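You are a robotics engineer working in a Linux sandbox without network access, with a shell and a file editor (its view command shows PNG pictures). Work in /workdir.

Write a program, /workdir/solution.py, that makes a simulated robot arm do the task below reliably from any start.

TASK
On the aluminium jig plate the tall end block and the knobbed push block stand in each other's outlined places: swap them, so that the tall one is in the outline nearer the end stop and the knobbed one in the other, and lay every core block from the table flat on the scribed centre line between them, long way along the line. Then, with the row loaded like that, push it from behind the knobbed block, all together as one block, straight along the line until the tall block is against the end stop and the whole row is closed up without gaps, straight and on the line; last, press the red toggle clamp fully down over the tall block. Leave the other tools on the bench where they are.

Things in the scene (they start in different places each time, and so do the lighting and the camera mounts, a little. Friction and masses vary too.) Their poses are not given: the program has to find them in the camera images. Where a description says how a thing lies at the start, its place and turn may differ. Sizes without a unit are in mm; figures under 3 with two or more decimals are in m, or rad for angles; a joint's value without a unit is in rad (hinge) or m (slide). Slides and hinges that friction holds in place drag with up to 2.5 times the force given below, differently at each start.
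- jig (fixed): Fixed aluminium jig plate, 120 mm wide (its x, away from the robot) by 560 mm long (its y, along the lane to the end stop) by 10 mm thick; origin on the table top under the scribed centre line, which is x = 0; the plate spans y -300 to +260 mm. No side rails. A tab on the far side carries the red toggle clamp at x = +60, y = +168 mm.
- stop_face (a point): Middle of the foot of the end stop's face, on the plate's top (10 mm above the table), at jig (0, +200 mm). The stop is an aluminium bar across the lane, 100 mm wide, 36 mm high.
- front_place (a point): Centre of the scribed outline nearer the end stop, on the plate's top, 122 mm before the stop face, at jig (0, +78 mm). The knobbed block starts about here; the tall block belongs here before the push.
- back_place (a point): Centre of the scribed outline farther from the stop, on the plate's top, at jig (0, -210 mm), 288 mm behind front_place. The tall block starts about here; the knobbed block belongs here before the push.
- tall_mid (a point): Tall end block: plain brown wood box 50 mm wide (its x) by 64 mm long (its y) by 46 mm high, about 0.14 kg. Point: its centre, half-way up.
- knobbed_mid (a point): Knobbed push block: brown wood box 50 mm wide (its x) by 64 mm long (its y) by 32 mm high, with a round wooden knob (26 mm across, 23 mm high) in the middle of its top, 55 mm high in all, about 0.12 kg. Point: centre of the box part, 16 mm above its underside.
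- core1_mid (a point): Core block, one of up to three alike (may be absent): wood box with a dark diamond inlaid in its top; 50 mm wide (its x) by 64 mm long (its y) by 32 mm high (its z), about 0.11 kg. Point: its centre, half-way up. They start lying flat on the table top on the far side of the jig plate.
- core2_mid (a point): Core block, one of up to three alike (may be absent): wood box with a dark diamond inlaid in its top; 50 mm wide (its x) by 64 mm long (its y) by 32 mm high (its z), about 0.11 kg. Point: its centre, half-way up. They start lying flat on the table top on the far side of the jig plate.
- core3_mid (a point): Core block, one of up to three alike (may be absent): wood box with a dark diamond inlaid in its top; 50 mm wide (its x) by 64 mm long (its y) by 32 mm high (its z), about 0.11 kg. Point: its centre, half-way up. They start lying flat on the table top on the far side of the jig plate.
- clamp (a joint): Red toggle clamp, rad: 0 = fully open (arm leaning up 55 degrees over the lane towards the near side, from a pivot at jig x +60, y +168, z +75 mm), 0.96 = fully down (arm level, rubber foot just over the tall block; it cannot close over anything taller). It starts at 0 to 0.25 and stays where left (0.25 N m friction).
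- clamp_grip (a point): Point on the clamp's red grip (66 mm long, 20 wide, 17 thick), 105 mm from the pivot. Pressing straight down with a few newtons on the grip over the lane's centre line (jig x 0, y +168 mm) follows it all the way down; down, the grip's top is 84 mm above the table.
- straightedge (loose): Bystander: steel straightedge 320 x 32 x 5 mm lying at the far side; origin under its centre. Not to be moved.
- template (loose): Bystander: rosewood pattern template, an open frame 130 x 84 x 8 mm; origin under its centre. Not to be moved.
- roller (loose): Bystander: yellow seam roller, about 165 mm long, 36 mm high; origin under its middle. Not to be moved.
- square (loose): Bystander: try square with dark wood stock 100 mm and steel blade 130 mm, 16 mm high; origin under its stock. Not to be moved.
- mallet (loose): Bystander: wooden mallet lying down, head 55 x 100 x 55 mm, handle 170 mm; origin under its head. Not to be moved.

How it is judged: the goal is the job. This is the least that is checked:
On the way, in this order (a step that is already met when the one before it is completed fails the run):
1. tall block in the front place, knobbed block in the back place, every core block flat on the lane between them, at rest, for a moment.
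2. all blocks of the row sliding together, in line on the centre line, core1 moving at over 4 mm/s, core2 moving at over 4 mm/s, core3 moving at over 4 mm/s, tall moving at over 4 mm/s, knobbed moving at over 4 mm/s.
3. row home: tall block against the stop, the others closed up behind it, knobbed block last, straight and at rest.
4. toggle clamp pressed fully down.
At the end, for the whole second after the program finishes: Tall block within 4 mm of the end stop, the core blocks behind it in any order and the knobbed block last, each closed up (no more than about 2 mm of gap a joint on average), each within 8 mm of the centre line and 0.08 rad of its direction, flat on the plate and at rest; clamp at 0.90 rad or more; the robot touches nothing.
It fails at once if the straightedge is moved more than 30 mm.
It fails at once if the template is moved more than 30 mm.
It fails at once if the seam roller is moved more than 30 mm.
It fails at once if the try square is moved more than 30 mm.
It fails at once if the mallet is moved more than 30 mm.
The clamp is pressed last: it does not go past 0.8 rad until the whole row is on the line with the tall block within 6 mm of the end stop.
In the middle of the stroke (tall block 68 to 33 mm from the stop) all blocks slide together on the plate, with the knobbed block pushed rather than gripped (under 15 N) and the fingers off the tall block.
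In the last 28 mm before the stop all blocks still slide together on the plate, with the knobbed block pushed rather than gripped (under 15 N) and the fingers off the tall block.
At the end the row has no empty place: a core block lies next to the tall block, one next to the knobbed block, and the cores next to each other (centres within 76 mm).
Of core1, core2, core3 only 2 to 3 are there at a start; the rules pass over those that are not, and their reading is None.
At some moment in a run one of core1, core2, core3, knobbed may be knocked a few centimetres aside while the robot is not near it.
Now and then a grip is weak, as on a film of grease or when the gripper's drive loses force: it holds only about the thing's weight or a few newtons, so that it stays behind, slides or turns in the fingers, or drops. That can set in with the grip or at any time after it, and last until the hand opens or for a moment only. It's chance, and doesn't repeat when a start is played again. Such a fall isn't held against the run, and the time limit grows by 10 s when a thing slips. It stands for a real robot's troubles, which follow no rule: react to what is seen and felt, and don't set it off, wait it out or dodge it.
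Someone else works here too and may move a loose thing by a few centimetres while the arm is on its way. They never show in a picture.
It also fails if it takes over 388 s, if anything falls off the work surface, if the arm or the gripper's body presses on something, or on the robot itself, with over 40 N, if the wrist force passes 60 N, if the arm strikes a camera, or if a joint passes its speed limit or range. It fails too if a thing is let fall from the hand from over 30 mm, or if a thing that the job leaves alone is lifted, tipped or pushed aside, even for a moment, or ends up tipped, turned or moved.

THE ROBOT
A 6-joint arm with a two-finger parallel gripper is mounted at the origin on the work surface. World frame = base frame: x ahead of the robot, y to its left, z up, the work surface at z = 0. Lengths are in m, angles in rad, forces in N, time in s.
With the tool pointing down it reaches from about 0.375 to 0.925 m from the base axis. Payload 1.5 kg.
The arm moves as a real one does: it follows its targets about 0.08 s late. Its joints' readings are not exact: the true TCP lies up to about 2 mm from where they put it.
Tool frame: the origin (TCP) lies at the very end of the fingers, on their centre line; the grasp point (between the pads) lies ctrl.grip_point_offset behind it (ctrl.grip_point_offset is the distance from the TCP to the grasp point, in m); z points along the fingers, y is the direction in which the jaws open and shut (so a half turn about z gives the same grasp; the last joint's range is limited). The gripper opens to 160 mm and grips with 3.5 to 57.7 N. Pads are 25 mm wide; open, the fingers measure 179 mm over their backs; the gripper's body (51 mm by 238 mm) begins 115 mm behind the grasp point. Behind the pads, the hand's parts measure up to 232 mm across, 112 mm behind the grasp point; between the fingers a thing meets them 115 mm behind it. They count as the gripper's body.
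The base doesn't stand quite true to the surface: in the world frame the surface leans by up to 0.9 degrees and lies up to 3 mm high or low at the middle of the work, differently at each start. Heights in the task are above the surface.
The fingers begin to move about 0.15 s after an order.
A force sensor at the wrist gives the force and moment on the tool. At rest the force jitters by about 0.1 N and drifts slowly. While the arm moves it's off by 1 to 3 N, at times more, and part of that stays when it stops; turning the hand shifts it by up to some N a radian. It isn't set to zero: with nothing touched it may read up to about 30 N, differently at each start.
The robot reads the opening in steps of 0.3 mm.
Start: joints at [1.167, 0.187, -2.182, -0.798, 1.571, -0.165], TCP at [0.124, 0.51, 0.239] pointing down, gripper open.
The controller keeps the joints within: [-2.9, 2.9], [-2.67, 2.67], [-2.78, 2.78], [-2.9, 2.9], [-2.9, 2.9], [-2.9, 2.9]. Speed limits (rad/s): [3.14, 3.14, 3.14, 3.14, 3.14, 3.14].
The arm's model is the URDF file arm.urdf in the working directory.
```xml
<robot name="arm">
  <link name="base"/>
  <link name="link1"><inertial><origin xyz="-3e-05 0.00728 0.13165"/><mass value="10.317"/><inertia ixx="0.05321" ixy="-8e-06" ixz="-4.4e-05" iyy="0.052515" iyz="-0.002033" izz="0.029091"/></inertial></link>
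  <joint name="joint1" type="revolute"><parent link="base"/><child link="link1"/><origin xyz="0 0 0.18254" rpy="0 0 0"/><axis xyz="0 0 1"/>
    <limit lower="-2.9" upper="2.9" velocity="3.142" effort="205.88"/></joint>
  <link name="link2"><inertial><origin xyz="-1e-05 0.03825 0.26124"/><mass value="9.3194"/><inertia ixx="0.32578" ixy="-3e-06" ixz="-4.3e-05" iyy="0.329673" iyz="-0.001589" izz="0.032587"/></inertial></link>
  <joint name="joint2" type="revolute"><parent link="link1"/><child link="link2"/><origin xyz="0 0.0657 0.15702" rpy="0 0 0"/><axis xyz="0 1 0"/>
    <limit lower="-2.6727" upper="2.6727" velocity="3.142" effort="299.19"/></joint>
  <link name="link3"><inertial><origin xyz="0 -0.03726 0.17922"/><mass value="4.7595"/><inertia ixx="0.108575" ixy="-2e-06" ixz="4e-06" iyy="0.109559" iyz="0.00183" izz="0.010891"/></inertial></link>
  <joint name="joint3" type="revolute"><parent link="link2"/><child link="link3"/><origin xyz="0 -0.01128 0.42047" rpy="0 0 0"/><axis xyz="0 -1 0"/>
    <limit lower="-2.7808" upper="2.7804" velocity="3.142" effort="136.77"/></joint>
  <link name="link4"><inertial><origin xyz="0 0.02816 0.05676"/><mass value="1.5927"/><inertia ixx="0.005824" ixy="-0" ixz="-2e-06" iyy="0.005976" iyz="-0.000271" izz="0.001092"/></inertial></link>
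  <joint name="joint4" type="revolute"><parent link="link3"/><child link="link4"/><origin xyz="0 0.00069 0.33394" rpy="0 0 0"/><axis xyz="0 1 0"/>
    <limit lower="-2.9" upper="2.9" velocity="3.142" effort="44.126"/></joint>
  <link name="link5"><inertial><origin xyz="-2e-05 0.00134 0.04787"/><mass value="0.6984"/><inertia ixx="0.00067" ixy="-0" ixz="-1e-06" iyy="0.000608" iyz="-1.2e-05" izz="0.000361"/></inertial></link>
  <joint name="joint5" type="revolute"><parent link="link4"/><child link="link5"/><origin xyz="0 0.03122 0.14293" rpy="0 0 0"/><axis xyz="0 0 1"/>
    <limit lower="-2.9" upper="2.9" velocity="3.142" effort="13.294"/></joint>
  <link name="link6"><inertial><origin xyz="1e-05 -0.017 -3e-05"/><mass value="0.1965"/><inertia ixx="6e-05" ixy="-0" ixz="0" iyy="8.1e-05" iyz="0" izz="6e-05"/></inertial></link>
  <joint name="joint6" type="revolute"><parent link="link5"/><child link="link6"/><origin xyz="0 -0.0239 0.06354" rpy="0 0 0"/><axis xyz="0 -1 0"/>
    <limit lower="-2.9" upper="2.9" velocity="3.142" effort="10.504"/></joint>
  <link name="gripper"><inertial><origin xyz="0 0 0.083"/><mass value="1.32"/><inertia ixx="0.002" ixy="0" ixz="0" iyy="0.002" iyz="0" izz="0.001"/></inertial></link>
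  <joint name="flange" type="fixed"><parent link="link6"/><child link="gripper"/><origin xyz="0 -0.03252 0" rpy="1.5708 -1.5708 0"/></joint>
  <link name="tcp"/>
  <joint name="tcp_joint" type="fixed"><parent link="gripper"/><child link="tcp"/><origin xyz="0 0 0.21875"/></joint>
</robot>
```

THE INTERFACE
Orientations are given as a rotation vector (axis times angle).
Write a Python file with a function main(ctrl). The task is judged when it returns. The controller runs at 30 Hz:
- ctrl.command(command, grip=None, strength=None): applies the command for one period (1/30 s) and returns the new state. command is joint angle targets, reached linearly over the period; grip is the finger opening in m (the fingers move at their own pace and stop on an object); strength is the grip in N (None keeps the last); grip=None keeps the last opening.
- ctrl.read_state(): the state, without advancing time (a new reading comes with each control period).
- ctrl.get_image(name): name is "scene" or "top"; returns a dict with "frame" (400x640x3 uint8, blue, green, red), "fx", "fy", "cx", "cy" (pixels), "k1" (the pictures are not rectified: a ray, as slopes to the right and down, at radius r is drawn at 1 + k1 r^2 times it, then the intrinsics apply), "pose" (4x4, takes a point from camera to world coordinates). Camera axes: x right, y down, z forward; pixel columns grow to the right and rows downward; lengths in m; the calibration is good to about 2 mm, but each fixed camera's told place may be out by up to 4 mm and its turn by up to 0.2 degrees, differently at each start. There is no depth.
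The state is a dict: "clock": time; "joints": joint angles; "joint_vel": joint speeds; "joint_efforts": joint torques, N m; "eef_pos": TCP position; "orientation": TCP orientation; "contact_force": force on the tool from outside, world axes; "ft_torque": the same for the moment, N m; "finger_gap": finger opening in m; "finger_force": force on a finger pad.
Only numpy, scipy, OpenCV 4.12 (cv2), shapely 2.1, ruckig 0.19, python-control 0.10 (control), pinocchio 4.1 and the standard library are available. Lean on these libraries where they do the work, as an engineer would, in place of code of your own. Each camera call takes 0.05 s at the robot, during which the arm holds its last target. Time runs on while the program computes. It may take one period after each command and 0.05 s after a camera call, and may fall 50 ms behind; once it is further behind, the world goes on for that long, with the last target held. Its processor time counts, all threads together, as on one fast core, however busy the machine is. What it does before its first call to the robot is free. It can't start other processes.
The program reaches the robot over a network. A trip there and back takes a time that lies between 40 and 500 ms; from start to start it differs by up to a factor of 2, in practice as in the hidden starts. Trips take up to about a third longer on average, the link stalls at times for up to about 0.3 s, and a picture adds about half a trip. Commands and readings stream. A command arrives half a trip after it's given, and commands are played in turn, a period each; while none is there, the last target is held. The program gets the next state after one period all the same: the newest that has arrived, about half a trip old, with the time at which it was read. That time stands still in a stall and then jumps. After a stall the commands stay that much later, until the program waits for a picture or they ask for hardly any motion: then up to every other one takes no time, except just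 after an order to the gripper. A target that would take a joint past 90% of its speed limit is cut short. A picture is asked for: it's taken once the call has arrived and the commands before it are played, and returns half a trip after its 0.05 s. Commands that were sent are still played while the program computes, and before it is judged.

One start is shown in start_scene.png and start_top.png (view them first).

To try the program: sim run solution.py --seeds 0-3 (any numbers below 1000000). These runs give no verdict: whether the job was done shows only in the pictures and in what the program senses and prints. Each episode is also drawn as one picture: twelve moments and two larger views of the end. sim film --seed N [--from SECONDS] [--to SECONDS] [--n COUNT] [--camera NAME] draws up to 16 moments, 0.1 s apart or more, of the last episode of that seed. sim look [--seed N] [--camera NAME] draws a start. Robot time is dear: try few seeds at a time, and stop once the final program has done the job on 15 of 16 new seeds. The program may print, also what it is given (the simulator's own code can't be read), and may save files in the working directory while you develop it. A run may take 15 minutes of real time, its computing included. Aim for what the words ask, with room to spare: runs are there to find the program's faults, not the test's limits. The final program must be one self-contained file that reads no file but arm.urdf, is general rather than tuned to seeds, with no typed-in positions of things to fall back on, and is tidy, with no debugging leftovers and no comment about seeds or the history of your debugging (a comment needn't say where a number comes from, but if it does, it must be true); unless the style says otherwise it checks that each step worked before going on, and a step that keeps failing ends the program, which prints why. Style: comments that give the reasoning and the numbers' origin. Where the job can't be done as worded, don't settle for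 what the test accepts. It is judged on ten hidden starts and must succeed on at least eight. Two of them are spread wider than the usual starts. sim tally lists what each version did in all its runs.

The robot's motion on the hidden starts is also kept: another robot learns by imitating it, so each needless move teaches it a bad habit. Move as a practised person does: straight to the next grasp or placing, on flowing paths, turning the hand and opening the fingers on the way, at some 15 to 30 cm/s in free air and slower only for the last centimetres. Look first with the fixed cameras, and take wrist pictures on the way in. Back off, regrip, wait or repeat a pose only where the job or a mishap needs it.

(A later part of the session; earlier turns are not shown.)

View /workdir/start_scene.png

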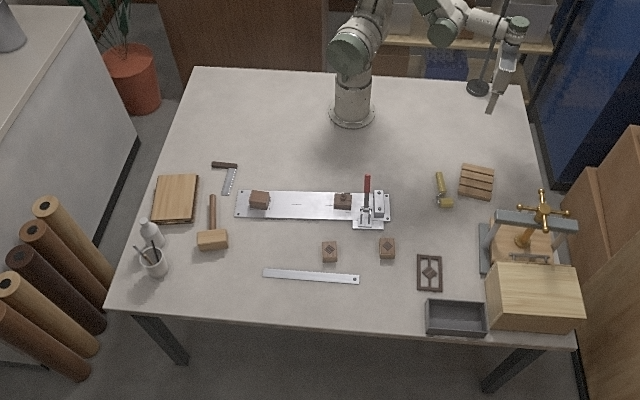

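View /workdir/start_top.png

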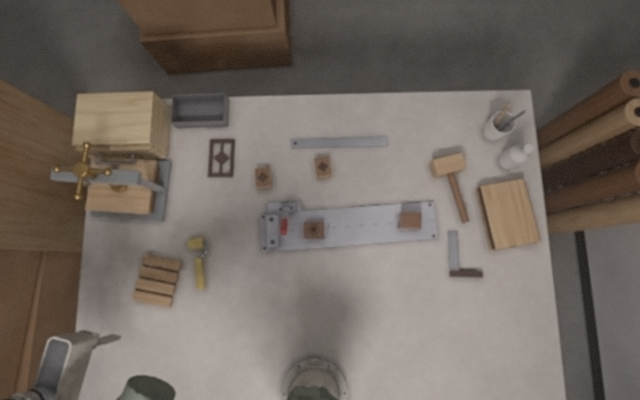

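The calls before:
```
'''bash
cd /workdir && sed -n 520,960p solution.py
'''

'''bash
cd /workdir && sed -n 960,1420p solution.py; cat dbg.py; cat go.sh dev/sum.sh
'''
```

```text
    trials = np.mgrid[-5:5.1:0.5, -5:5.1:0.5, -4:4.1:0.5].reshape(3, -1).T
    votes = sum(np.interp(trials @ rate, across, strength) for rate, strength in zip(rates[~hidden], strengths[~hidden]))
    # Where edges are faint the colour fit stands; it is good to about 2 mm and 0.03 rad.
    weights = np.exp(4 * (votes - np.max(votes)) - 0.5 * ((trials / [2, 1.5, 1.5]) ** 2).sum(1))
    return block.pose + steps * (weights @ trials) / weights.sum()


def find_blocks(scene, top):
    """All blocks at the start: the two end blocks near their outlines, the cores beyond the plate."""
    blocks = []
    for kind, y in (("tall", BACK_Y), ("knobbed", FRONT_Y)):
        block = Block(kind, np.array([0, y, 0]))
        fits = [fit for pose in top.search(block, [], (0.06, 0.07), 1)
                for fit in fit_both_ways(block.at(pose), [scene, top], []) if fit.within(0.3)]
        if not fits:
            raise Failure(f"the {kind} block was not found on the plate")
        blocks.append(min(fits, key=lambda fit: fit.cost(block)).block)
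    # The band searched is generous: it is the inlay and the size that tell a core, not its place.
    probe = Block("core", np.array([0.17, 0, 0]))
    guesses = [probe.at(pose) for pose in top.search(probe, blocks, (0.27, 0.6), 10)]
    guesses = [guess for guess in guesses if top.spill(guess) < 0.5]
    fits = [min(fit_both_ways(guess, [scene, top], [g for g in guesses if g.distance(guess) > 0.06]),
                key=lambda fit: fit.misfit) for guess in guesses]
    for fit in sorted(fits, key=lambda fit: fit.misfit):
        DEBUG("cand", fit, np.mean([view.spill(fit.block) for view in (scene, top)]))
        # Around a core there is next to no wood; on the mallet or a board, 0.3 or more (measured).
        alone = np.mean([view.spill(fit.block) for view in (scene, top)]) < 0.2
        if fit.within(0.2) and alone and len(blocks) < 5 and all(fit.block.distance(b) > 0.045 for b in blocks):
            blocks.append(fit.block)
    if len(blocks) < 4:
        raise Failure(f"only {len(blocks) - 2} core block(s) found")
    for block in blocks:
        block.pose = sharpen(block, scene)
    return blocks


def find_again(gone, view, others, span):
    """New fits for blocks that have left their places by up to span, from wood no other block accounts for."""
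    fits = {}
    while len(fits) < len(gone):
        known = others + [fit.block for fit in fits.values()]
        options = [(block, fit) for block in gone if block not in fits
                   for pose in view.search(block, known, (span, span), 2)
                   for fit in fit_both_ways(block.at(pose), [view], known)]
        DEBUG("relocate", len(gone), [fit for _, fit in options])
        # Be lenient for now: a neighbour that is still to be found spoils the fit.
        options = [(block, fit) for block, fit in options if fit.within(0.5)
                   and all(fit.block.footprint().intersection(b.footprint()).area < 0.02 ** 2 for b in known)]
        if not options:
            break
        block, fit = min(options, key=lambda option: option[1].cost(option[0]))
        fits[block] = fit
    if len(fits) > 1:
        for block, fit in fits.items():
            known = others + [f.block for f in fits.values() if f is not fit]
            fits[block] = min(fit_both_ways(fit.block, [view], known), key=lambda f: f.cost(block))
    return {block: fit for block, fit in fits.items() if fit.within(0.3)}


def track(blocks, view):
    """Measure the blocks in sight and search for those that have gone; returns (block, distance) for moved ones."""
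    for block in [block for block in blocks if not block.missing]:
        block.seen, share = False, view.visible_share(block)
        # At the stop the clamp hides the tall block's middle, but both its ends show.
        if share < (0.35 if block.kind == "tall" and block.pose[1] > STOP_Y - LENGTH else 0.6):
            # Too little shows to measure it, but what does show must still be wood.
            block.missing = share > 0.25 and view.wood[view.outlines([block]) & ~view.hidden].mean() < 0.5
            continue
        fit = fit_block(block, [view], [b for b in blocks if b is not block and not b.missing])
        DEBUG("fit", fit, share)
        if fit.within(0.2) and fit.block.is_at(block.pose, 0.008, 0.008, 0.15):
            block.observe(sharpen(fit.block, view))
        else:
            block.missing = True
    moved = []
    for span in (0.08, 0.25):  # a knock goes a few centimetres (task); a dropped block may skid further
        gone, others = [b for b in blocks if b.missing], [b for b in blocks if not b.missing]
        for block, fit in find_again(gone, view, others, span).items():
            if block.distance(fit.block) > 0.013:  # more than the calibration can be out
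                moved.append((block, block.distance(fit.block)))
            block.observe(sharpen(fit.block, view))
            block.seen = view.visible_share(block) >= 0.6
    return moved


def find_clutter(views, blocks):
    """Wooden things that are not blocks: their pixels in each view, and their ground plans."""
    masks = [view.wood & ~view.hidden & (cv2.dilate(view.outlines(blocks).astype(np.uint8), np.ones((7, 7))) == 0)
             for view in views]
    cell = 0.003
    plan = np.moveaxis(np.mgrid[-0.25:0.45:cell, -0.65:0.65:cell], 0, -1)
    points = np.dstack([plan, np.full(plan.shape[:2], MALLET_TOP / 2)])
    # What both cameras see at half the mallet's height is really there, not a side seen aslant.
    filled = np.min([cv2.remap(mask.astype(np.uint8), view.pixels(points).astype(np.float32), None, cv2.INTER_NEAREST)
                     for mask, view in zip(masks, views)], 0)
    contours = cv2.findContours(filled, cv2.RETR_EXTERNAL, cv2.CHAIN_APPROX_SIMPLE)[0]
    shapes = [Polygon(plan[c[:, 0, 1], c[:, 0, 0]]).buffer(cell / 2).simplify(cell)
              for c in contours if cv2.contourArea(c) * cell ** 2 > 0.02 ** 2]
    return [cv2.dilate(mask.astype(np.uint8), np.ones((5, 5))) > 0 for mask in masks], shapes


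# ======================================================================================
# The arm
# ======================================================================================

def ramp(distance, speed, end_speed=0.0, braking=1.0):
    """Jerk-limited progress from 0 to 1 over a distance, one value per control period."""
    if distance < 1e-5:
        return np.ones(1)
    spec, trajectory = ruckig.InputParameter(1), ruckig.Trajectory(1)
    spec.current_position, spec.target_position, spec.target_velocity = [0.0], [distance], [end_speed]
    spec.max_velocity, spec.max_acceleration, spec.min_acceleration = [speed], [1.0], [-braking]
    spec.max_jerk = [7.0]
    ruckig.Ruckig(1).calculate(spec, trajectory)
    times = np.linspace(0, trajectory.duration, int(np.ceil(trajectory.duration / PERIOD)) + 1)[1:]
    return np.array([trajectory.at_time(t)[0][0] for t in times]) / distance


def blend(start, strokes):
    """Poses from strokes (first period, displacement, progress) that may overlap in time."""
    ticks = np.arange(max(first + len(progress) for first, _, progress in strokes))
    return start + sum(np.outer(np.interp(ticks - first, np.arange(len(progress)), progress, left=0), step)
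                       for first, step, progress in strokes)


def line(start, goal, speed, **limits):
    return blend(start, [(0, goal - start, ramp(np.linalg.norm((goal - start)[:3]), speed, **limits))])


def rectangles(poses, size, offset=(0, 0)):
    """Ground plans of a rectangle fixed to the hand (x along the jaws' travel), at several poses."""
    corners = SQUARE[:, :2] * size[:2] + offset
    poses = np.atleast_2d(poses)
    c, s = np.cos(poses[:, 3:]), np.sin(poses[:, 3:])
    return shapely.polygons(np.dstack([poses[:, :1] + c * corners[:, 0] - s * corners[:, 1],
                                       poses[:, 1:2] + s * corners[:, 0] + c * corners[:, 1]]))


def finger_plans(poses, opening):
    return [rectangles(poses, FINGER, (side * (opening + FINGER[0]) / 2, 0)) for side in (-1, 1)]


class Arm:
    """Streams hand poses, given in the jig's frame, and reports what the hand feels."""

    POINT_DOWN = np.array([[0, 1.0, 0], [1, 0, 0], [0, 0, -1]])  # tool axes at yaw 0

    def __init__(self, ctrl, model, frame, covariance):
        self.ctrl, self.model, self.data, self.tcp = ctrl, model, model.createData(), model.getFrameId("tcp")
        self.state = ctrl.read_state()
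        self.joints = np.array(self.state["joints"])
        self.opening = self.state["finger_gap"]
        self.forces = deque(maxlen=15)
        self.covariance = covariance + np.diag([0.001 ** 2] * 3 + [0.002 ** 2] * 3)  # the arm's own error
        jaws = frame.rotation.T @ pin.exp3(np.array(self.state["orientation"]))[:, 1]
        self.pose = np.r_[frame.actInv(np.array(self.state["eef_pos"])), np.arctan2(jaws[1], jaws[0])]
        self.set_frame(frame)

    def set_frame(self, frame):
        """Take a new jig frame; the small difference in tilt is faded in as the arm moves on."""
        pin.framesForwardKinematics(self.model, self.data, self.joints)
        self.frame, self.pose[:3] = frame, frame.actInv(self.data.oMf[self.tcp].translation)
        self.leftover = self.joints - self.solve(self.pose)

    def correct(self, terms, expected, noise):
        """Kalman update of the jig's frame from one measured length.

        terms are (direction in the jig's frame, fingertip point in the robot's); the points'
        components along their directions should add up to expected.
        """
        local = [(direction, self.frame.actInv(point)) for direction, point in terms]
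        surprise = sum(direction @ point for direction, point in local) - expected
        row = sum(np.r_[direction, np.cross(point, direction)] for direction, point in local)
        variance = row @ self.covariance @ row + noise ** 2
        DEBUG("kalman", np.round(terms[0][0], 1), "%.1f +- %.1f" % (surprise * 1000, variance ** .5 * 1000))
        if surprise ** 2 < 9 * variance:  # beyond three sigma the block slipped or was knocked
            gain = self.covariance @ row / variance
            self.covariance = self.covariance - np.outer(gain, gain) * variance
            self.set_frame(shifted(self.frame, gain * surprise))

    def solve(self, pose):
        goal = self.frame * pin.SE3(turn(pose[3]) @ self.POINT_DOWN, pose[:3])
        joints = self.joints.copy()
        for _ in range(20):
            jacobian = pin.computeFrameJacobian(self.model, self.data, joints, self.tcp, pin.LOCAL_WORLD_ALIGNED)
            now = pin.updateFramePlacement(self.model, self.data, self.tcp)
            error = np.r_[goal.translation - now.translation, pin.log3(goal.rotation @ now.rotation.T)]
            if abs(error).max() < 1e-6:
                return joints
            joints += np.linalg.solve(jacobian, error)
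        raise Failure(f"the pose {pose.round(3)} is out of reach")

    def reach(self, x, y):
        return np.hypot(*self.frame.act(np.array([x, y, 0.0]))[:2])

    def facing(self, position, yaw):
        """The pose with the jaws along yaw that takes least turning and keeps the last joint in range."""
        there, here = (self.frame.act(np.array(p[:3], float)) for p in (position, self.pose))
        swing = np.arctan2(there[1], there[0]) - np.arctan2(here[1], here[0])
        turns = wrap_half(yaw - self.pose[3]) + np.array([0, -np.pi, np.pi])
        # Pointing down, the last joint undoes the base's swing. Its limit is 2.9 rad (task).
        allowed = turns[abs(self.joints[5] + swing - turns) < 2.6]
        return np.r_[position, self.pose[3] + min(allowed, key=abs)]

    @property
    def tip(self):
        """The reported fingertip point, in the robot's frame."""
        return np.array(self.state["eef_pos"])

    @property
    def felt_pose(self):
        return np.r_[self.frame.actInv(self.tip), self.pose[3]]

    @property
    def force(self):
        return self.frame.rotation.T @ self.state["contact_force"]

    def steady_force(self, readings=15):
        """Median of the last readings: single ones are up to 3 N off in motion (task)."""
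        return np.median(list(self.forces)[-readings:], 0)

    def step(self, pose, opening=None):
        order = opening if opening != self.opening else None
        self.opening = self.opening if opening is None else opening
        self.leftover *= 0.88
        self.joints, self.pose = self.solve(pose) + self.leftover, np.array(pose)
        self.state = self.ctrl.command(self.joints, order, None if order is None else GRIP_FORCE)
        self.forces.append(self.force)

    def follow(self, poses, openings=None, holding=0.0, max_force=15.0, free_after=0.001):
        """Play poses, with one opening or one for each. Stops on a bump or if a load of size holding is lost."""
        openings, poses = np.broadcast_to(openings, len(poses)), np.vstack([self.pose, poses])
        origin, gap, unloaded = self.tip, self.state["finger_gap"], self.force
        index, rate, slipped, lost_at = 0.0, 1.0, False, None
        while index < len(openings) and rate > 0:
            index = min(index + rate, len(openings))
            tick = int(np.ceil(index)) - 1
            stride = poses[tick + 1] - poses[tick]
            self.step(poses[tick] + (index - tick) * stride, openings[tick])
            # The sensor has no zero, and the move may begin by backing out of a contact:
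            # take the reference only once the hand is under way.
            if np.linalg.norm(self.tip - origin) < free_after:
                unloaded = self.force
            if np.linalg.norm(self.force - unloaded) > max_force:
                # The target has run on: take it back at once, but at speed only upwards, to spare a jolt.
                back = self.felt_pose - self.pose
                self.step(self.pose + (back if np.hypot(*back[:2]) < 0.03 else UP * max(back[2], 0)))
                raise Bump("bumped into something", self.felt_pose)
            if holding:
                slipped |= abs(self.state["finger_gap"] - gap) > 0.0008 or self.state["finger_force"] < 0.7 * GRIP_FORCE
                if lost_at is None and self.state["finger_gap"] < holding - 0.006:
                    lost_at = self.felt_pose
            # Brake after a loss. After a slip the block may hang low, so come down at 3 cm/s at most.
            wanted = 0.0 if lost_at is not None else min(1, 0.03 * PERIOD / max(-stride[2], 1e-9)) if slipped else 1.0
            rate = np.clip(wanted, rate - 0.125, rate + 0.125)
        DEBUG("slipped") if slipped else None
        if lost_at is not None:
            raise Loss("it slipped out of the fingers", lost_at)

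    def creep(self, direction, limit, unloaded, threshold, lead=np.inf, speed=CREEP):
        """Creep on until the force against the motion is threshold above unloaded; False if it never is.

        The arm is stiff (16 N/mm, measured). Against something hard, lead bounds how far the target
        runs ahead of the reported position, and with that the force, however slow the link is.
        """
        start = self.pose.copy()
        for _ in range(int(3 * limit / speed / PERIOD)):
            if (unloaded - self.steady_force(3)) @ direction[:3] > threshold:
                return True
            if (self.pose - start) @ direction > limit:
                break
            room = lead - (self.pose - self.felt_pose) @ direction
            self.step(self.pose + direction * np.clip(room, 0, speed * PERIOD))
        return False

    def wait(self, condition, timeout=1.5):
        for _ in range(int(timeout / PERIOD)):
            if condition(self.state):
                return True
            self.step(self.pose)
        return False

    def settled_gap(self, below):
        """The opening once the jaws have closed past below and stopped."""
        readings = []

        def stopped(state):
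            readings.append((state["clock"], state["finger_gap"]))
            earlier = [gap for clock, gap in readings if clock < state["clock"] - 0.06]
            return earlier and earlier[-1] < below and earlier[-1] - state["finger_gap"] < 0.0005

        self.wait(stopped)
        return self.state["finger_gap"]

    def solids(self):
        """Corners of boxes that enclose the hand and the links, for masking them in pictures."""
        pin.framesForwardKinematics(self.model, self.data, np.array(self.state["joints"]))
        to_jig, half = self.frame.inverse(), self.state["finger_gap"] / 2
        hand = [cuboid((-0.031, -0.124, -0.21), (0.031, 0.124, -0.118))]
        hand += [np.r_[cuboid((-0.017, side * (half - 0.004), 0.004), (0.017, side * (half + 0.014), 0.004)),
                       cuboid((-0.028, side * (half - 0.004), -0.12), (0.028, side * (half + 0.035), -0.12))]
                 for side in (-1, 1)]
        solids = [transform(to_jig * self.data.oMf[self.tcp], part) for part in hand]
        hubs = [to_jig.act(self.data.oMi[joint].translation) for joint in range(2, 7)]
        for a, b, radius in zip(hubs, hubs[1:], (0.12, 0.09, 0.06, 0.06)):  # ample for each link
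            ball = np.r_[CIRCLE[::2] + [0, 0, 0.7], CIRCLE[1::2] - [0, 0, 0.7]] * radius
            solids.append(np.r_[a + ball, b + ball])
        return solids


# ======================================================================================
# The job
# ======================================================================================

@dataclass
class Grasp:
    block: Block
    pose: np.ndarray  # of the hand
    span: float       # the block's size between the jaws
    shift: float      # of the hand from the block's middle, along the pads
    opening: float
    play: float       # room on either side of each finger on the way down
    tip: np.ndarray = None  # the fingertips when the jaws had closed, in the robot's frame

    @property
    def yaw(self):
        return self.pose[3]

    @property
    def load(self):
        """Size of the block's ground plan in the hand's axes, and its middle."""
        return np.array([self.span, WIDTH + LENGTH - self.span]), np.array([0, -self.shift])


class Job:
    def __init__(self, ctrl, model):
        self.ctrl = ctrl
        images = {name: ctrl.get_image(name) for name in ("top", "scene")}
        frame, covariance, self.cameras = locate_jig(images)
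        self.arm = Arm(ctrl, model, frame, covariance)
        self.held, self.clamp = None, 0.0
        top, scene = (View(images[name], self.cameras[name], self.in_the_way()) for name in images)
        self.blocks = find_blocks(scene, top)
        self.tall, self.knobbed, *self.cores = self.blocks
        (_, self.clutter_mask), self.clutter = find_clutter([top, scene], self.blocks)
        self.slots = np.linspace(FRONT_Y, BACK_Y, len(self.blocks))  # even gaps: 8 mm with three cores
        self.placings = {}  # blocks set down and not yet measured there: (grasp, pose picked from, tip)
        self.mishaps = Counter()
        DEBUG("start", self, scene, top)

    # ---- Looking ----

    def others(self, block=None):
        return [b for b in self.blocks if b is not block and not (self.held and b is self.held.block)]

    def in_the_way(self):
        solids = self.arm.solids() + [cuboid(*CLAMP_POST),
                                      np.r_[clamp_arm(self.clamp, 0, 0.135), clamp_arm(self.clamp + 0.25, 0, 0.135)]]
        if self.held:
            size, middle = self.held.load  # with 7 mm around it for the colours' blur
            carried = cuboid((*middle - size / 2 - 0.007, -GRIP_HEIGHT - 0.007), (*middle + size / 2 + 0.007, 0.045))
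            solids.append(carried @ turn(self.arm.pose[3]).T + self.arm.pose[:3])
        return solids

    def view(self):
        """From here on only the scene camera is used: the arm stands in the top camera's way."""
        image = self.ctrl.get_image("scene")
        self.arm.state = self.ctrl.read_state()
        view = View(image, self.cameras["scene"], self.in_the_way())
        view.hidden |= self.clutter_mask
        return view

    def look(self):
        view = self.view()
        for block, distance in track(self.others(), view):
            print(f"{block.kind} block: found {1000 * distance:.0f} mm from where it should be")
            self.placings.pop(block, None)
        self.calibrate()
        DEBUG("look", self, view)
        return view

    def survey(self):
        """Look; a block that cannot be found may be behind the hand, so draw back and look again."""
        view = self.look()
        if any(block.missing for block in self.blocks):
            self.travel(self.lookout(np.array([0, self.arm.pose[1], 0.27]), self.arm.pose[3], 0.04))
            view = self.look()
        for block in self.blocks:
            if block.missing:
                raise Failure(f"the {block.kind} block cannot be found lying flat")
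        return view

    def calibrate(self):
        """Compare where blocks were let go with where the camera now finds them."""
        for block in [b for b in self.placings if b.seen]:
            grasp, origin, tip, yaw = self.placings.pop(block)
            jaws, pads, _ = turn(yaw).T
            pads_before = turn(grasp.yaw)[:, 1]
            # The jaws centre a block; along the pads it keeps the offset it was picked with.
            self.arm.correct([(jaws, tip)], jaws[:2] @ block.pose[:2], 0.001)
            self.arm.correct([(pads, tip), (-pads_before, grasp.tip)],
                             pads[:2] @ block.pose[:2] - pads_before[:2] @ origin[:2], 0.0012)

    # ---- Free space ----

    def obstacles(self, skip=None):
        """Ground plans and heights of everything that stands above the plate."""
        fixed = [cuboid(*STOP), cuboid(*CLAMP_POST)]
        fixed += [clamp_arm(self.clamp, start, start + 0.018) for start in np.arange(7) * 0.018]
        things = [(box(*corners.min(0)[:2], *corners.max(0)[:2]), corners[:, 2].max()) for corners in fixed]
        things += [(shape, MALLET_TOP) for shape in self.clutter]
        things += [(block.footprint(), block.top) for block in self.others(skip)]
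        return np.array([shape for shape, _ in things]), np.array([top for _, top in things])

    def room(self, pose, opening, skip=None, load=None):
        """Least sideways distance from the hand, and its load, to anything at their level (for each opening)."""
        shapes, tops = self.obstacles(skip)

        def distance(plans, level):
            return shapely.distance(plans, shapes[tops > level, None]).min(initial=1.0)

        rest = min(distance(rectangles(pose, BODY), pose[2] + BODY_ABOVE_TIPS - 0.005),
                   1.0 if load is None else distance(load, 0.0))
        return np.vectorize(lambda gap: min(rest, distance(np.concatenate(finger_plans(pose, gap)), pose[2])))(opening)

    def travel(self, goal, opening=None, landing=None, lead_in=np.zeros(4), close_to=None):
        """Rise, cross and descend as one rounded motion, no higher than the things on the way need.

        landing gives the descent its own speed limits, lead_in is a small step out of a contact
        that starts the move off, and close_to an opening for the jaws to take as the hand arrives.
        """
        arm = self.arm
        start = arm.pose + lead_in
        step = goal - start
        # Lowest safe fingertip height along the way. Both ends may be tight spots, so the
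        # clearance is tapered there, which makes the hand leave and arrive almost vertically.
        length = np.hypot(*step[:2]) + 0.04 * abs(step[3])  # as moved by a block's corner
        near_end = np.minimum(np.array([0, 1, 2, 3, 4, 6, 9]) / 1000 / max(length, 1e-6), 0.5)
        shares = np.unique(np.r_[near_end, 1 - near_end, np.linspace(0, 1, int(length / 0.015) + 2)])
        poses = start + np.outer(shares, step)
        from_end = np.minimum(shares, 1 - shares) * length
```

```text
        from_end = np.minimum(shares, 1 - shares) * length
        margin = np.clip(1.5 * from_end - 0.001, -1e-4, CLEARANCE)
        gaps = [self.held.span] if self.held else {arm.opening, arm.opening if opening is None else opening}
        parts = [(plan, 0.0) for gap in gaps for plan in finger_plans(poses, gap)]
        parts.append((rectangles(poses, BODY), -BODY_ABOVE_TIPS))
        hang = GRIP_HEIGHT + SLIDE + 0.002 - CLEARANCE if self.held else 0.0  # a load stays clear even if it slides
        if self.held:
            parts.append((rectangles(poses, *self.held.load), hang))
        shapes, tops = self.obstacles()
        lowest = np.minimum(PLATE_TOP + CLEARANCE + hang,
                            np.minimum(start[2] + 3 * shares * length, goal[2] + 3 * (1 - shares) * length))
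        if self.held:
            # A weak grip leaves the block behind, or lets it hang low. Going sideways then would drag
            # and tip it, so near the ground the way is steep until the fingertips are above its top.
            steep = self.held.block.top - self.held.pose[2] + 0.003
            for end, share in ((start, shares), (goal, 1 - shares)):
                if end[2] < PLATE_TOP + 2 * GRIP_HEIGHT:
                    near = share * length < 0.01
                    lowest[near] = np.maximum(lowest, end[2] + np.minimum(8 * share * length, steep))[near]
        for plans, below_tips in parts:
            close = shapely.distance(plans[:, None], shapes) < margin[:, None]
            lowest = np.maximum(lowest, np.where(close, tops + below_tips + CLEARANCE, 0).max(1))
        in_the_air = lowest <= poses[:, 2] + 1e-4
        cruise = lowest[~in_the_air].max(initial=0) + 0.005  # a little more, to round the corners in
        rise, drop = max(cruise - start[2], 0), max(cruise - goal[2], 0)
        if landing and length < 0.15:  # from a look close by: line up first, then straight down
            drop = max(drop, -step[2])
        across = step + UP * (drop - rise)
        # Turning counts at 0.16 m per rad, which holds the wrist to 1.75 rad/s.
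        progress = ramp(max(np.linalg.norm(across[:3]), 0.16 * abs(across[3])), SPEED)
        up, down = ramp(rise, LIFT_SPEED), ramp(drop, **(landing or {"speed": LIFT_SPEED}))
        first = ramp(np.linalg.norm(lead_in), SPEED)
        delay = len(first) - 1
        # Overlap the strokes as far as the heights allow, first at the start, then at the end.
        needed = np.interp(progress, shares, lowest) - start[2] - progress * across[2] - 1e-4
        ticks = np.arange(len(progress))
        leave = next((k for k in range(len(up))
                      if np.all(rise * np.interp(ticks + k, np.arange(len(up)), up) >= needed)), len(up))
        risen = rise * np.interp(ticks + leave, np.arange(len(up)), up)
        sink = next((k for k in range(max(len(progress) - len(down), 0), len(progress))
                     if np.all(risen - drop * np.interp(ticks - k, np.arange(len(down)), down, left=0) >= needed)),
                    len(progress))
        path = blend(arm.pose, [(0, lead_in, first), (delay, UP * rise, up),
                                (delay + leave, across, progress), (delay + leave + sink, -UP * drop, down)])
        # The fingers take their next opening once they are clear of where they started.
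        clear = delay + leave + (len(progress) // 4 if rise or across[2] > 0 else 0)
        orders = [None if tick < clear else opening for tick in range(len(path))]
        if close_to:  # the fingers start 0.15 s after the order (task), when the hand is all but there
            orders[-5:] = [close_to] * len(orders[-5:])
        arm.follow(path, orders, self.held.span if self.held else 0.0,
                   free_after=max(0.001, np.linalg.norm(lead_in) / 2))

    # ---- Choosing the next move ----

    def grasp(self, block):
        """Across the width at the middle; if a neighbour is in the way, off the middle or across the length."""
        options = []
        for span, shift in [(WIDTH, shift) for shift in (0, 0.01, -0.01, 0.02, -0.02)] + [
                (LENGTH, shift) for shift in (0, 0.012, -0.012)]:
            yaw = block.pose[2] + (span == LENGTH) * np.pi / 2
            pose = np.r_[block.placed(UP[:3] * GRIP_HEIGHT) + shift * turn(yaw)[:, 1], yaw]
            if rectangles(pose, np.array([span + 0.05, PAD_WIDTH]))[0].intersects(PLATE | TAB):
                pose[2] = max(pose[2], PLATE_TOP + 0.007)  # a finger comes down over the plate
            # Share the gap to the nearest neighbour evenly between the two sides of the finger.
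            sides = np.array([0.018, 0.014, 0.011, 0.009, 0.007, 0.005, 0.003])
            plays = np.minimum(sides, self.room(pose, span + 2 * sides, block))
            options.append(Grasp(block, pose, span, shift, span + 2 * sides[plays.argmax()], plays.max()))
            if plays.max() >= 0.007:
                break
        # By its ends is a last resort, as it has to be put down and taken again.
        return max(options, key=lambda option: option.play - 0.003 * (option.span == LENGTH))

    def slot_options(self, block):
        return self.slots[:1] if block is self.tall else self.slots[-1:] if block is self.knobbed else self.slots[1:-1]

    def seated(self, block):
        """The slot the block is in, if any. Sideways it gets about half the task's 8 mm, the push the rest."""
        along = 0.007 if block in self.cores else 0.005
        return [y for y in self.slot_options(block) if block.is_at([0, y, 0], 0.0045, along, 0.08)]

    def spot_in_slot(self, block, y):
        """A pose in the slot, eased up to 3 mm away from a close neighbour; None if it is taken."""
        def room(shift):
            pose = np.array([0, y + shift, PLATE_TOP + GRIP_HEIGHT, 0])
            return min(0.007, self.room(pose, WIDTH + 0.008, block, block.at([0, y + shift, 0]).footprint()))

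        shift = 0 if room(0) > 0.006 else max([0, 0.0015, -0.0015, 0.003, -0.003], key=room)
        return np.array([0, y + shift, 0]) if room(shift) > 0.003 else None

    def parking(self, block, yaw=0.0):
        """A free spot on the way to the block's slot; beside the plate if possible, to keep the lane clear."""
        goal = np.array([0, np.mean(self.slot_options(block))])
        spots = sorted(product((-0.11, 0.11, 0.0, 0.16), np.arange(-0.21, 0.11, 0.02)), key=lambda spot: (
            np.linalg.norm(spot - block.pose[:2]) + np.linalg.norm(spot - goal) + 0.2 * (spot[0] == 0)))
        for x, y in spots:
            # Room for the open fingers, and for the block whichever way round it is held.
            pose, load = np.array([x, y, GRIP_HEIGHT, 0]), shapely.Point(x, y).buffer(0.041)
            if (self.arm.reach(x, y) > MIN_REACH + 0.025 and self.room(pose, 0.085, block, load) > 0.01
                    and np.linalg.norm((x, y) - block.pose[:2]) > 0.05 and (x or BACK_Y + 0.085 < y < FRONT_Y - 0.085)):
                return np.array([x, y, yaw])
        raise Failure(f"no room to put the {block.kind} block aside")

    def free_spots(self, block):
        spots = [self.spot_in_slot(block, y) for y in self.slot_options(block)]
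        return [spot for spot in spots if spot is not None]

    def next_move(self, near=None):
        """The next (block, pose to put it in), or None when the row is loaded. near is preferred."""
        waiting = [block for block in self.blocks if not self.seated(block)]
        if not waiting:
            return None
        if self.tall in waiting:  # the swap comes first, while the lane is empty
            waiting = [block for block in waiting if block not in self.cores]

        plays = {block: self.grasp(block).play for block in waiting}

        def cost(move):
            block, spot = move
            way = np.linalg.norm(block.pose[:2] - spot[:2]) + 0.5 * np.linalg.norm(block.pose[:2] - self.arm.pose[:2])
            # The first core goes in the middle, where an error does no harm; measuring it there
            # is what calibrates the arm along the lane. Hemmed-in blocks wait for their neighbours.
            off_centre = abs(spot[1] - np.mean(self.slots)) if block in self.cores else 0
            # Carrying over another block is avoided, since a drop there would tip it over.
            route = shapely.LineString([block.pose[:2], spot[:2]])
            crossings = sum(route.distance(b.footprint()) < WIDTH / 2 for b in self.others(block))
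            return (way + 3 * off_centre + 60 * max(0.008 - plays[block], 0) + 0.1 * crossings
                    - (block is self.knobbed) - 2 * (block is near and plays[block] >= 0.004))

        moves = [(block, spot) for block in waiting for spot in self.free_spots(block)]
        if moves:
            return min(moves, key=cost)
        # Every slot that is wanted is obstructed: move what obstructs the first of them.
        block = waiting[0]
        y = next(y for y in self.slot_options(block) if not any(y in self.seated(b) for b in self.blocks))
        wanted = block.at([0, y, 0]).footprint()
        blocker = min(self.others(block), key=lambda b: b.footprint().distance(wanted))
        spots = self.free_spots(blocker)
        return blocker, min(spots, key=lambda spot: abs(spot[1] - blocker.pose[1])) if spots else self.parking(blocker)

    # ---- Handling ----

    def lookout(self, position, yaw, back):
        """A pose that clears the scene camera's line of sight as well as position does, but lower.

        That camera looks in from the far side at 33 degrees from the vertical (measured), so each
        millimetre towards the base, as far as the arm's reach allows, is worth 1.5 mm of height.
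        """
        back = np.clip(self.arm.reach(*position[:2]) - MIN_REACH, 0, back)
        return self.arm.facing(position - back * np.array([1, 0, 1.5]), yaw)

    def approach(self, block):
        """Go to where the grasp starts: above the block, but not in front of it in the picture."""
        grasp = self.grasp(block)
        top = np.r_[grasp.pose[:2], block.floor + block.size[2]]
        if abs(np.cos(grasp.yaw)) > 0.7:  # the hand's long body points at the camera
            pose = self.lookout(top + [0, 0, 0.115], grasp.yaw, 0.035)
        else:
            pose = self.arm.facing(top + [0, 0, 0.055], grasp.yaw)
        while self.room(pose, grasp.opening) < CLEARANCE:
            pose = pose + 0.01 * UP
        self.travel(pose, grasp.opening)

    def pick(self, block):
        arm, grasp = self.arm, self.grasp(block)
        if grasp.play < 0.002:
            raise Failure(f"no room for the fingers around the {block.kind} block")
        pose = arm.facing(grasp.pose[:3], grasp.yaw)
        self.travel(pose, grasp.opening, {"speed": 0.15 if grasp.play > 0.006 else 0.04, "braking": 0.5}, 
                    close_to=grasp.span - SQUEEZE)
        # A weak grip may show no force, so it is the jaws' stopping at the block's size that counts.
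        gap = arm.settled_gap(grasp.opening - 0.002)
        DEBUG("gripped", arm.state["finger_gap"], arm.state["finger_force"], grasp.play)
        if not -0.003 < gap - grasp.span < 0.010:  # one that leans on the plate's edge is up to 9 mm wider
            raise Loss(f"the jaws stopped at {1000 * gap:.0f} mm", pose)
        # The hand may have come half a turn round from the grasp as planned.
        self.held = replace(grasp, pose=pose, shift=grasp.shift * round(np.cos(pose[3] - grasp.yaw)), tip=arm.tip)

    def pose_to_leave(self, spot):
        """The hand's pose that puts the held block on the spot, given how it sits along the pads."""
        grasp, arm = self.held, self.arm
        offset = (np.r_[grasp.block.pose[:2], 0] - arm.frame.actInv(grasp.tip)) @ turn(grasp.yaw)[:, 1]
        height = grasp.block.at(spot).floor + arm.frame.actInv(grasp.tip)[2] - grasp.block.floor
        pose = arm.facing([*spot[:2], height], spot[2] + (grasp.span == LENGTH) * np.pi / 2)
        pose[:3] -= offset * turn(pose[3])[:, 1]
        return pose

    def place(self, spot):
        arm, grasp, block = self.arm, self.held, self.held.block
        if grasp.span == LENGTH:  # held by its ends it will not go between others: put it aside first
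            spot = self.parking(block, np.pi / 2)
        # A neighbour may have been knocked into the slot since it was last seen (knocks went up to
        # 70 mm, measured; the tall block is never knocked, task): look from above before lowering.
        neighbours = [b for b in self.others() if b.floor and b is not self.tall
                      and b.footprint().distance(block.at(spot).footprint()) < 0.075]
        if block in self.cores and spot[0] == 0 and neighbours:
            self.travel(self.pose_to_leave(spot) + UP * (max(b.top for b in neighbours) + 2 * CLEARANCE - PLATE_TOP))
            self.look()
            spots = self.free_spots(block)
            spot = min(spots, key=lambda s: abs(s[1] - spot[1])) if spots else self.parking(block)
        pose = self.pose_to_leave(spot)
        try:
            self.travel(pose + 0.0005 * UP, landing={"speed": 0.12, "end_speed": CREEP, "braking": 0.25})
            # The block sliding in the fingers limits the force; a weak grip gives only 2.3 N (measured).
            touched = arm.creep(-UP, 0.006, arm.steady_force(), 1.8)
        except Bump as bump:  # over the spot and only a little high: a block that had slid is down
            touched = np.linalg.norm((bump.pose - pose)[:2]) < 0.012 and (bump.pose - pose)[2] < SLIDE + 0.004
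            if not touched:
                raise
        if arm.state["finger_gap"] < grasp.span - 0.006:
            raise Loss("it slipped out of the fingers", arm.felt_pose)
        DEBUG("touched", touched, "%.1f" % (1000 * (arm.felt_pose - pose)[2]))
        tip, origin, squarely = arm.tip, block.pose, abs(arm.state["finger_gap"] - grasp.span) < 0.0008
        if squarely:  # it sat flat between the pads, so its yaw is the hand's and it can serve to calibrate
            self.placings[block] = grasp, origin, tip, pose[3]
            if touched:
                arm.correct([(UP[:3], tip), (-UP[:3], grasp.tip)], block.at(spot).floor - block.floor, 0.0008)
        block.expect(spot, (0, 0, 3 * squarely))
        self.release()

    def release(self):
        """Open by as much as the neighbours allow."""
        arm, gap = self.arm, self.arm.state["finger_gap"]
        sides = [side for side in (0.012, 0.008, 0.005)
                 if self.room(arm.pose, gap + 2 * side, self.held and self.held.block) > 0.003]
        self.held = None
        arm.step(arm.pose, gap + 2 * max(sides, default=0.003))
        if not arm.wait(lambda state: state["finger_gap"] > gap + 0.003):
            raise Failure("the hand does not open")

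    def rise(self):
        """Go straight up, above anything that may now lie under the hand."""
        pose = self.arm.pose
        self.arm.follow(line(pose, pose + UP * max(0.095 - pose[2], 0.01), LIFT_SPEED), max_force=np.inf)

    def recover(self, block, mishap):
        """Get the hand empty and up, and note where the block probably is."""
        arm, grasp = self.arm, self.held
        if grasp and arm.settled_gap(np.inf) > grasp.span - 0.006:  # still held: something was in its way
            self.rise()
            self.look()
            spots = self.free_spots(block) if self.mishaps[block] == 1 else []
            self.place(spots[0] if spots else self.parking(block))
            return
        if grasp:
            block.expect([*mishap.pose[:2], block.pose[2] + mishap.pose[3] - grasp.yaw])
        self.held = None
        if arm.state["finger_gap"] > arm.opening + 0.002:  # the jaws are on something, but not as planned
            self.release()
        self.rise()

    def load(self):
        """Move blocks until all are in their slots; ends with the fingers above the start of the push."""
        block, aimed_at, mishap = None, None, None  # aimed_at: the block's pose when the hand went to it
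        for _ in range(MAX_STEPS):
            try:
                if mishap:
                    self.recover(block, mishap)
                    mishap = None
                move = self.next_move(block)
                if move is None:
                    block = self.knobbed
                    self.travel(self.behind_row() + 0.07 * UP, PUSH_OPENING)
                    self.survey()
                    if self.next_move() is None:
                        return
                    block = aimed_at = None
                elif move[0] is block and aimed_at is not None and (
                        block.is_at(aimed_at, 0.05, 0.05, 0.7) if block.seen else block.pose is aimed_at):
                    self.pick(block)
                    self.place(move[1])
                    self.mishaps[block] = 0
                    block = aimed_at = None
                else:
                    block, aimed_at = move[0], move[0].pose
                    self.approach(block)
                    self.survey()
            except Mishap as trouble:
                print(f"{block.kind} block: {trouble}")
                mishap, aimed_at = trouble, None
                self.mishaps[block] += 1
                if self.mishaps[block] >= TRIES:
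                    raise Failure(f"{TRIES} mishaps running with the {block.kind} block") from trouble
        raise Failure("the blocks do not stay in their places")

    # ---- Pushing and clamping ----

    def behind_row(self):
        """Where the push starts: 7 mm behind the knobbed block, less if a tool lies close."""
        for gap in (0.007, 0.005, 0.003):
            pose = self.arm.facing([0, self.knobbed.pose[1] - LENGTH / 2 - PAD_WIDTH / 2 - gap, PLATE_TOP + 0.010], 0)
            if self.room(pose, PUSH_OPENING, self.knobbed) > 0.005:
                break
        return pose

    def push(self):
        """Push the row to the stop with the edges of both fingers, then lift off and look at it."""
        arm = self.arm
        self.travel(self.behind_row(), PUSH_OPENING, {"speed": 0.15, "braking": 0.5})
        home = arm.pose.copy()
        home[1] = STOP_Y - len(self.blocks) * LENGTH - PAD_WIDTH / 2
        unloaded = arm.force
        try:
            # 7 cm/s, easing off over the last 3 cm so that no block runs on by itself.
            arm.follow(line(arm.pose, home - 0.0015 * ALONG, 0.07, end_speed=CREEP, braking=0.08))
            DEBUG("sliding", arm.force - unloaded)
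            stopped = arm.creep(ALONG, 0.009, arm.steady_force(), 4.0, lead=0.002)
        except Bump:
            stopped = True
        miss = arm.felt_pose[1] - home[1]
        DEBUG("stopped", stopped, miss, arm.force - unloaded)
        row = [self.tall, *sorted(self.cores, key=lambda block: -block.pose[1]), self.knobbed]
        if stopped and abs(miss) < 0.012:
            # A row that comes up hard at its own length is closed, and squared by the stop. The
            # picture still has the last word on gaps, but the tall block is half hidden in it.
            for block, y in zip(row, self.home_slots()):
                block.expect([block.pose[0], y, 0], (2, 3 * (block is self.tall), 4))
        else:
            if not stopped:  # a core must have left the row; they are alike, so say the first
                row.pop(1).expect([0, np.mean(self.slots), 0], missing=True)
            for count, block in enumerate(row[::-1]):
                block.expect([0, max(self.home_slots()[-1] + miss + count * LENGTH, block.pose[1]), 0])
        self.placings.clear()
        # Back right off before rising, or the fingers' friction lifts the knobbed block.
        away = arm.pose + 0.12 * UP - 0.012 * ALONG if self.clamp else self.over_clamp()
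        self.travel(away, 0.0, lead_in=-0.012 * ALONG)
        self.survey()

    def home_slots(self):
        return STOP_Y - LENGTH * (0.5 + np.arange(len(self.blocks)))

    def closed_up(self):
        """How many blocks, counted from the stop, are home within the task's limits."""
        for count, y in enumerate(self.home_slots()):
            kind = [self.tall] if count == 0 else self.cores if count <= len(self.cores) else [self.knobbed]
            if not any(block.is_at([0, y, 0], 0.0075, 0.0035, 0.08) for block in kind):
                return count
        return len(self.blocks)

    def reopen(self):
        """After a spoilt push: new slots, 8 mm apart, for the blocks behind the part that is in order."""
        count = self.closed_up()
        print(f"only {count} of {len(self.blocks)} blocks are home; loading the rest again")
        if count:
            kept = self.home_slots()[:count]
        elif self.tall.pose[1] < FRONT_Y + 0.045:  # the hand's body still fits beside the clamp
            self.slots = np.linspace(FRONT_Y, BACK_Y, len(self.blocks))
            return
        elif self.tall.is_at([0, self.tall.pose[1], 0], 0.0045, 1, 0.08):
            kept = self.tall.pose[1:2]
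        else:
            raise Failure("the tall block is off the line under the clamp, where the hand cannot reach it")
        self.slots = np.r_[kept, kept[-1] - (LENGTH + 0.008) * np.arange(1, len(self.blocks) - len(kept) + 1)]
        if self.knobbed.is_at([0, self.knobbed.pose[1], 0], 0.0045, 1, 0.08):  # further back will do as well
            self.slots[-1] = min(self.slots[-1], self.knobbed.pose[1])

    def on_clamp_arc(self, slope):
        """The hand on a circle of 88 mm about the pivot, which keeps the fingertips mid-way along the grip."""
        return self.arm.facing(CLAMP_PIVOT + 0.088 * np.array([-np.cos(slope), 0, np.sin(slope)]), 0)

    def over_clamp(self):
        return self.on_clamp_arc(ARC_START)

    def press_clamp(self):
        """Press the grip down until the clamp comes up hard, then draw back out of its picture.

        The hand swings with the grip. Going straight down over the centre line, closed fingers
        start near the grip's tip and end on its inner end, where they can slip off.
        """
        arm = self.arm
        self.travel(self.over_clamp())
        slopes = ARC_START, np.arcsin((CLAMP_DOWN_TOP + 0.003 - CLAMP_PIVOT[2]) / 0.088)
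        progress = ramp(0.088 * (slopes[0] - slopes[1]), 0.09, end_speed=CREEP, braking=0.12)
        unloaded = arm.force
        try:
            arm.follow(np.array([self.on_clamp_arc(slope) for slope in np.interp(progress, (0, 1), slopes)]))
            DEBUG("pressing", arm.force - unloaded)
            # Friction takes up to 7.1 N here (2.5 x 0.25 N m at 88 mm); more is the end of its travel.
            stopped = arm.creep(-UP, 0.012, unloaded, 10.0, lead=0.0018)
        except Bump:
            stopped = True
        DEBUG("pressed", stopped, arm.felt_pose[2], arm.force - unloaded)
        felt_down = stopped and abs(arm.felt_pose[2] - CLAMP_DOWN_TOP) < 0.007
        self.clamp = CLAMP_DOWN if felt_down else 0.0
        self.travel(self.lookout(np.array([-0.03, CLAMP_PIVOT[1], 0.225 if felt_down else 0.27]), 0, 0.04),
                    lead_in=0.015 * UP)
        angle = self.survey().clamp_angle()
        DEBUG("clamp", angle)
        if not felt_down or angle < 0.82:  # the picture is good to about 0.08 rad (measured)
            print("the clamp is not fully down")
            self.clamp = 0.0

    def run(self):
        for _ in range(TRIES):
            try:
                if self.closed_up() < len(self.blocks):
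                    self.load()
                    self.push()
                if self.closed_up() == len(self.blocks) and not self.clamp:
                    self.press_clamp()
            except Mishap as mishap:
                print(f"pushing or clamping: {mishap}")
                self.rise()
                self.survey()
            if self.closed_up() < len(self.blocks):
                self.reopen()
            elif self.clamp:
                return
        raise Failure("the row could not be pushed home and clamped")


def DEBUG(*a):
    pass


def main(ctrl):
    model = pin.buildModelFromUrdf("arm.urdf")
    try:
        Job(ctrl, model).run()
        print("done: the row is home and clamped")
    except (Failure, Mishap) as reason:
        print("stopped:", reason)
import sys, types, pickle, traceback, numpy as np
S=types.ModuleType('sol'); sys.modules['sol']=S
exec(compile(open('solution.py').read(),'solution.py','exec'),S.__dict__)
np.set_printoptions(precision=1,suppress=True,linewidth=200)
LOG={'steps':[],'looks':[],'ev':[]}; G={}
def now(): return G['c'].read_state()['clock']
def B(b): return '%s%s%s'%(b.kind[0],b.pose*1000,'' if b.seen else '?')
def DEBUG(tag,*a):
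    if tag=='cand': return
    if tag in('start','look'):
        j,v=a[:2]; G['j']=j
        LOG['looks'].append(dict(t=now(),image=v.image,pose=v.pose.homogeneous,hidden=np.packbits(v.hidden),blocks=[(b.kind,b.pose.copy(),b.seen,getattr(b,'size',None)) for b in j.others()],hand=j.arm.pose.copy(),frame=j.arm.frame.homogeneous))
        print('%.1f'%now(),tag,len(LOG['looks'])-1,*[B(b) for b in j.others()],G.pop('f',''))
    elif tag=='fit': G['f']=G.get('f','')+' %.2f/%.1f'%(a[0].misfit,a[1])
    elif tag=='relocate': print('   relocate',a[0],[(B(f.block),round(f.misfit,2),round(f.mark,2),round(f.hue,2)) for f in a[1]])
    elif tag=='kalman': G['f']=G.get('f','')+' K%s %s'%('xyz'[np.argmax(abs(a[0]))],a[1])
    else: print('%.1f'%now(),tag,*[np.round(x,4) if isinstance(x,float) else x for x in a]); LOG['ev'].append((len(LOG['steps']),tag))
S.DEBUG=DEBUG
_step=S.Arm.step
def step(self,pose,opening=None):
    _step(self,pose,opening); LOG['steps'].append((self.pose.copy(),self.felt_pose,self.force,self.state['finger_gap'],self.state['finger_force'],self.state['clock'],self.opening,self.joints.copy()))
S.Arm.step=step
def main(ctrl):
    G['c']=ctrl
    try: S.main(ctrl)
    except Exception: traceback.print_exc(file=sys.stdout)
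    LOG['end']={n:ctrl.get_image(n) for n in('scene','top')}
    if 'j' in G: LOG['cams']={n:p.homogeneous for n,p in G['j'].cameras.items()}
    tag=int(abs(LOG['end']['top']['pose'][0,3])*1e7); pickle.dump(LOG,open('data/r_%d.pkl'%tag,'wb')); print('TAG',tag)
sim run ${2:-dbg.py} --seeds $1 > run.log 2>&1
python - <<'P'
import re,os
t=open('run.log').read()
for part in re.split(r'(?m)^(?=seed \d+: )',t):
    m=re.match(r'seed (\d+)',part); g=re.search(r'TAG (\d+)',part)
    if m and g and os.path.exists('data/r_%s.pkl'%g[1]): os.rename('data/r_%s.pkl'%g[1],'data/r%s.pkl'%m[1])
P
cat run.log >> all.log
grep -vE "look [0-9]|gripped 0.0(498|501)|touched True -?[01]\.|TAG|drawn|printed:|sliding|pressing| start 0" run.log | sed 's/np.float64//g; s/peaks (forces.*limit)://' | cut -c1-240
```

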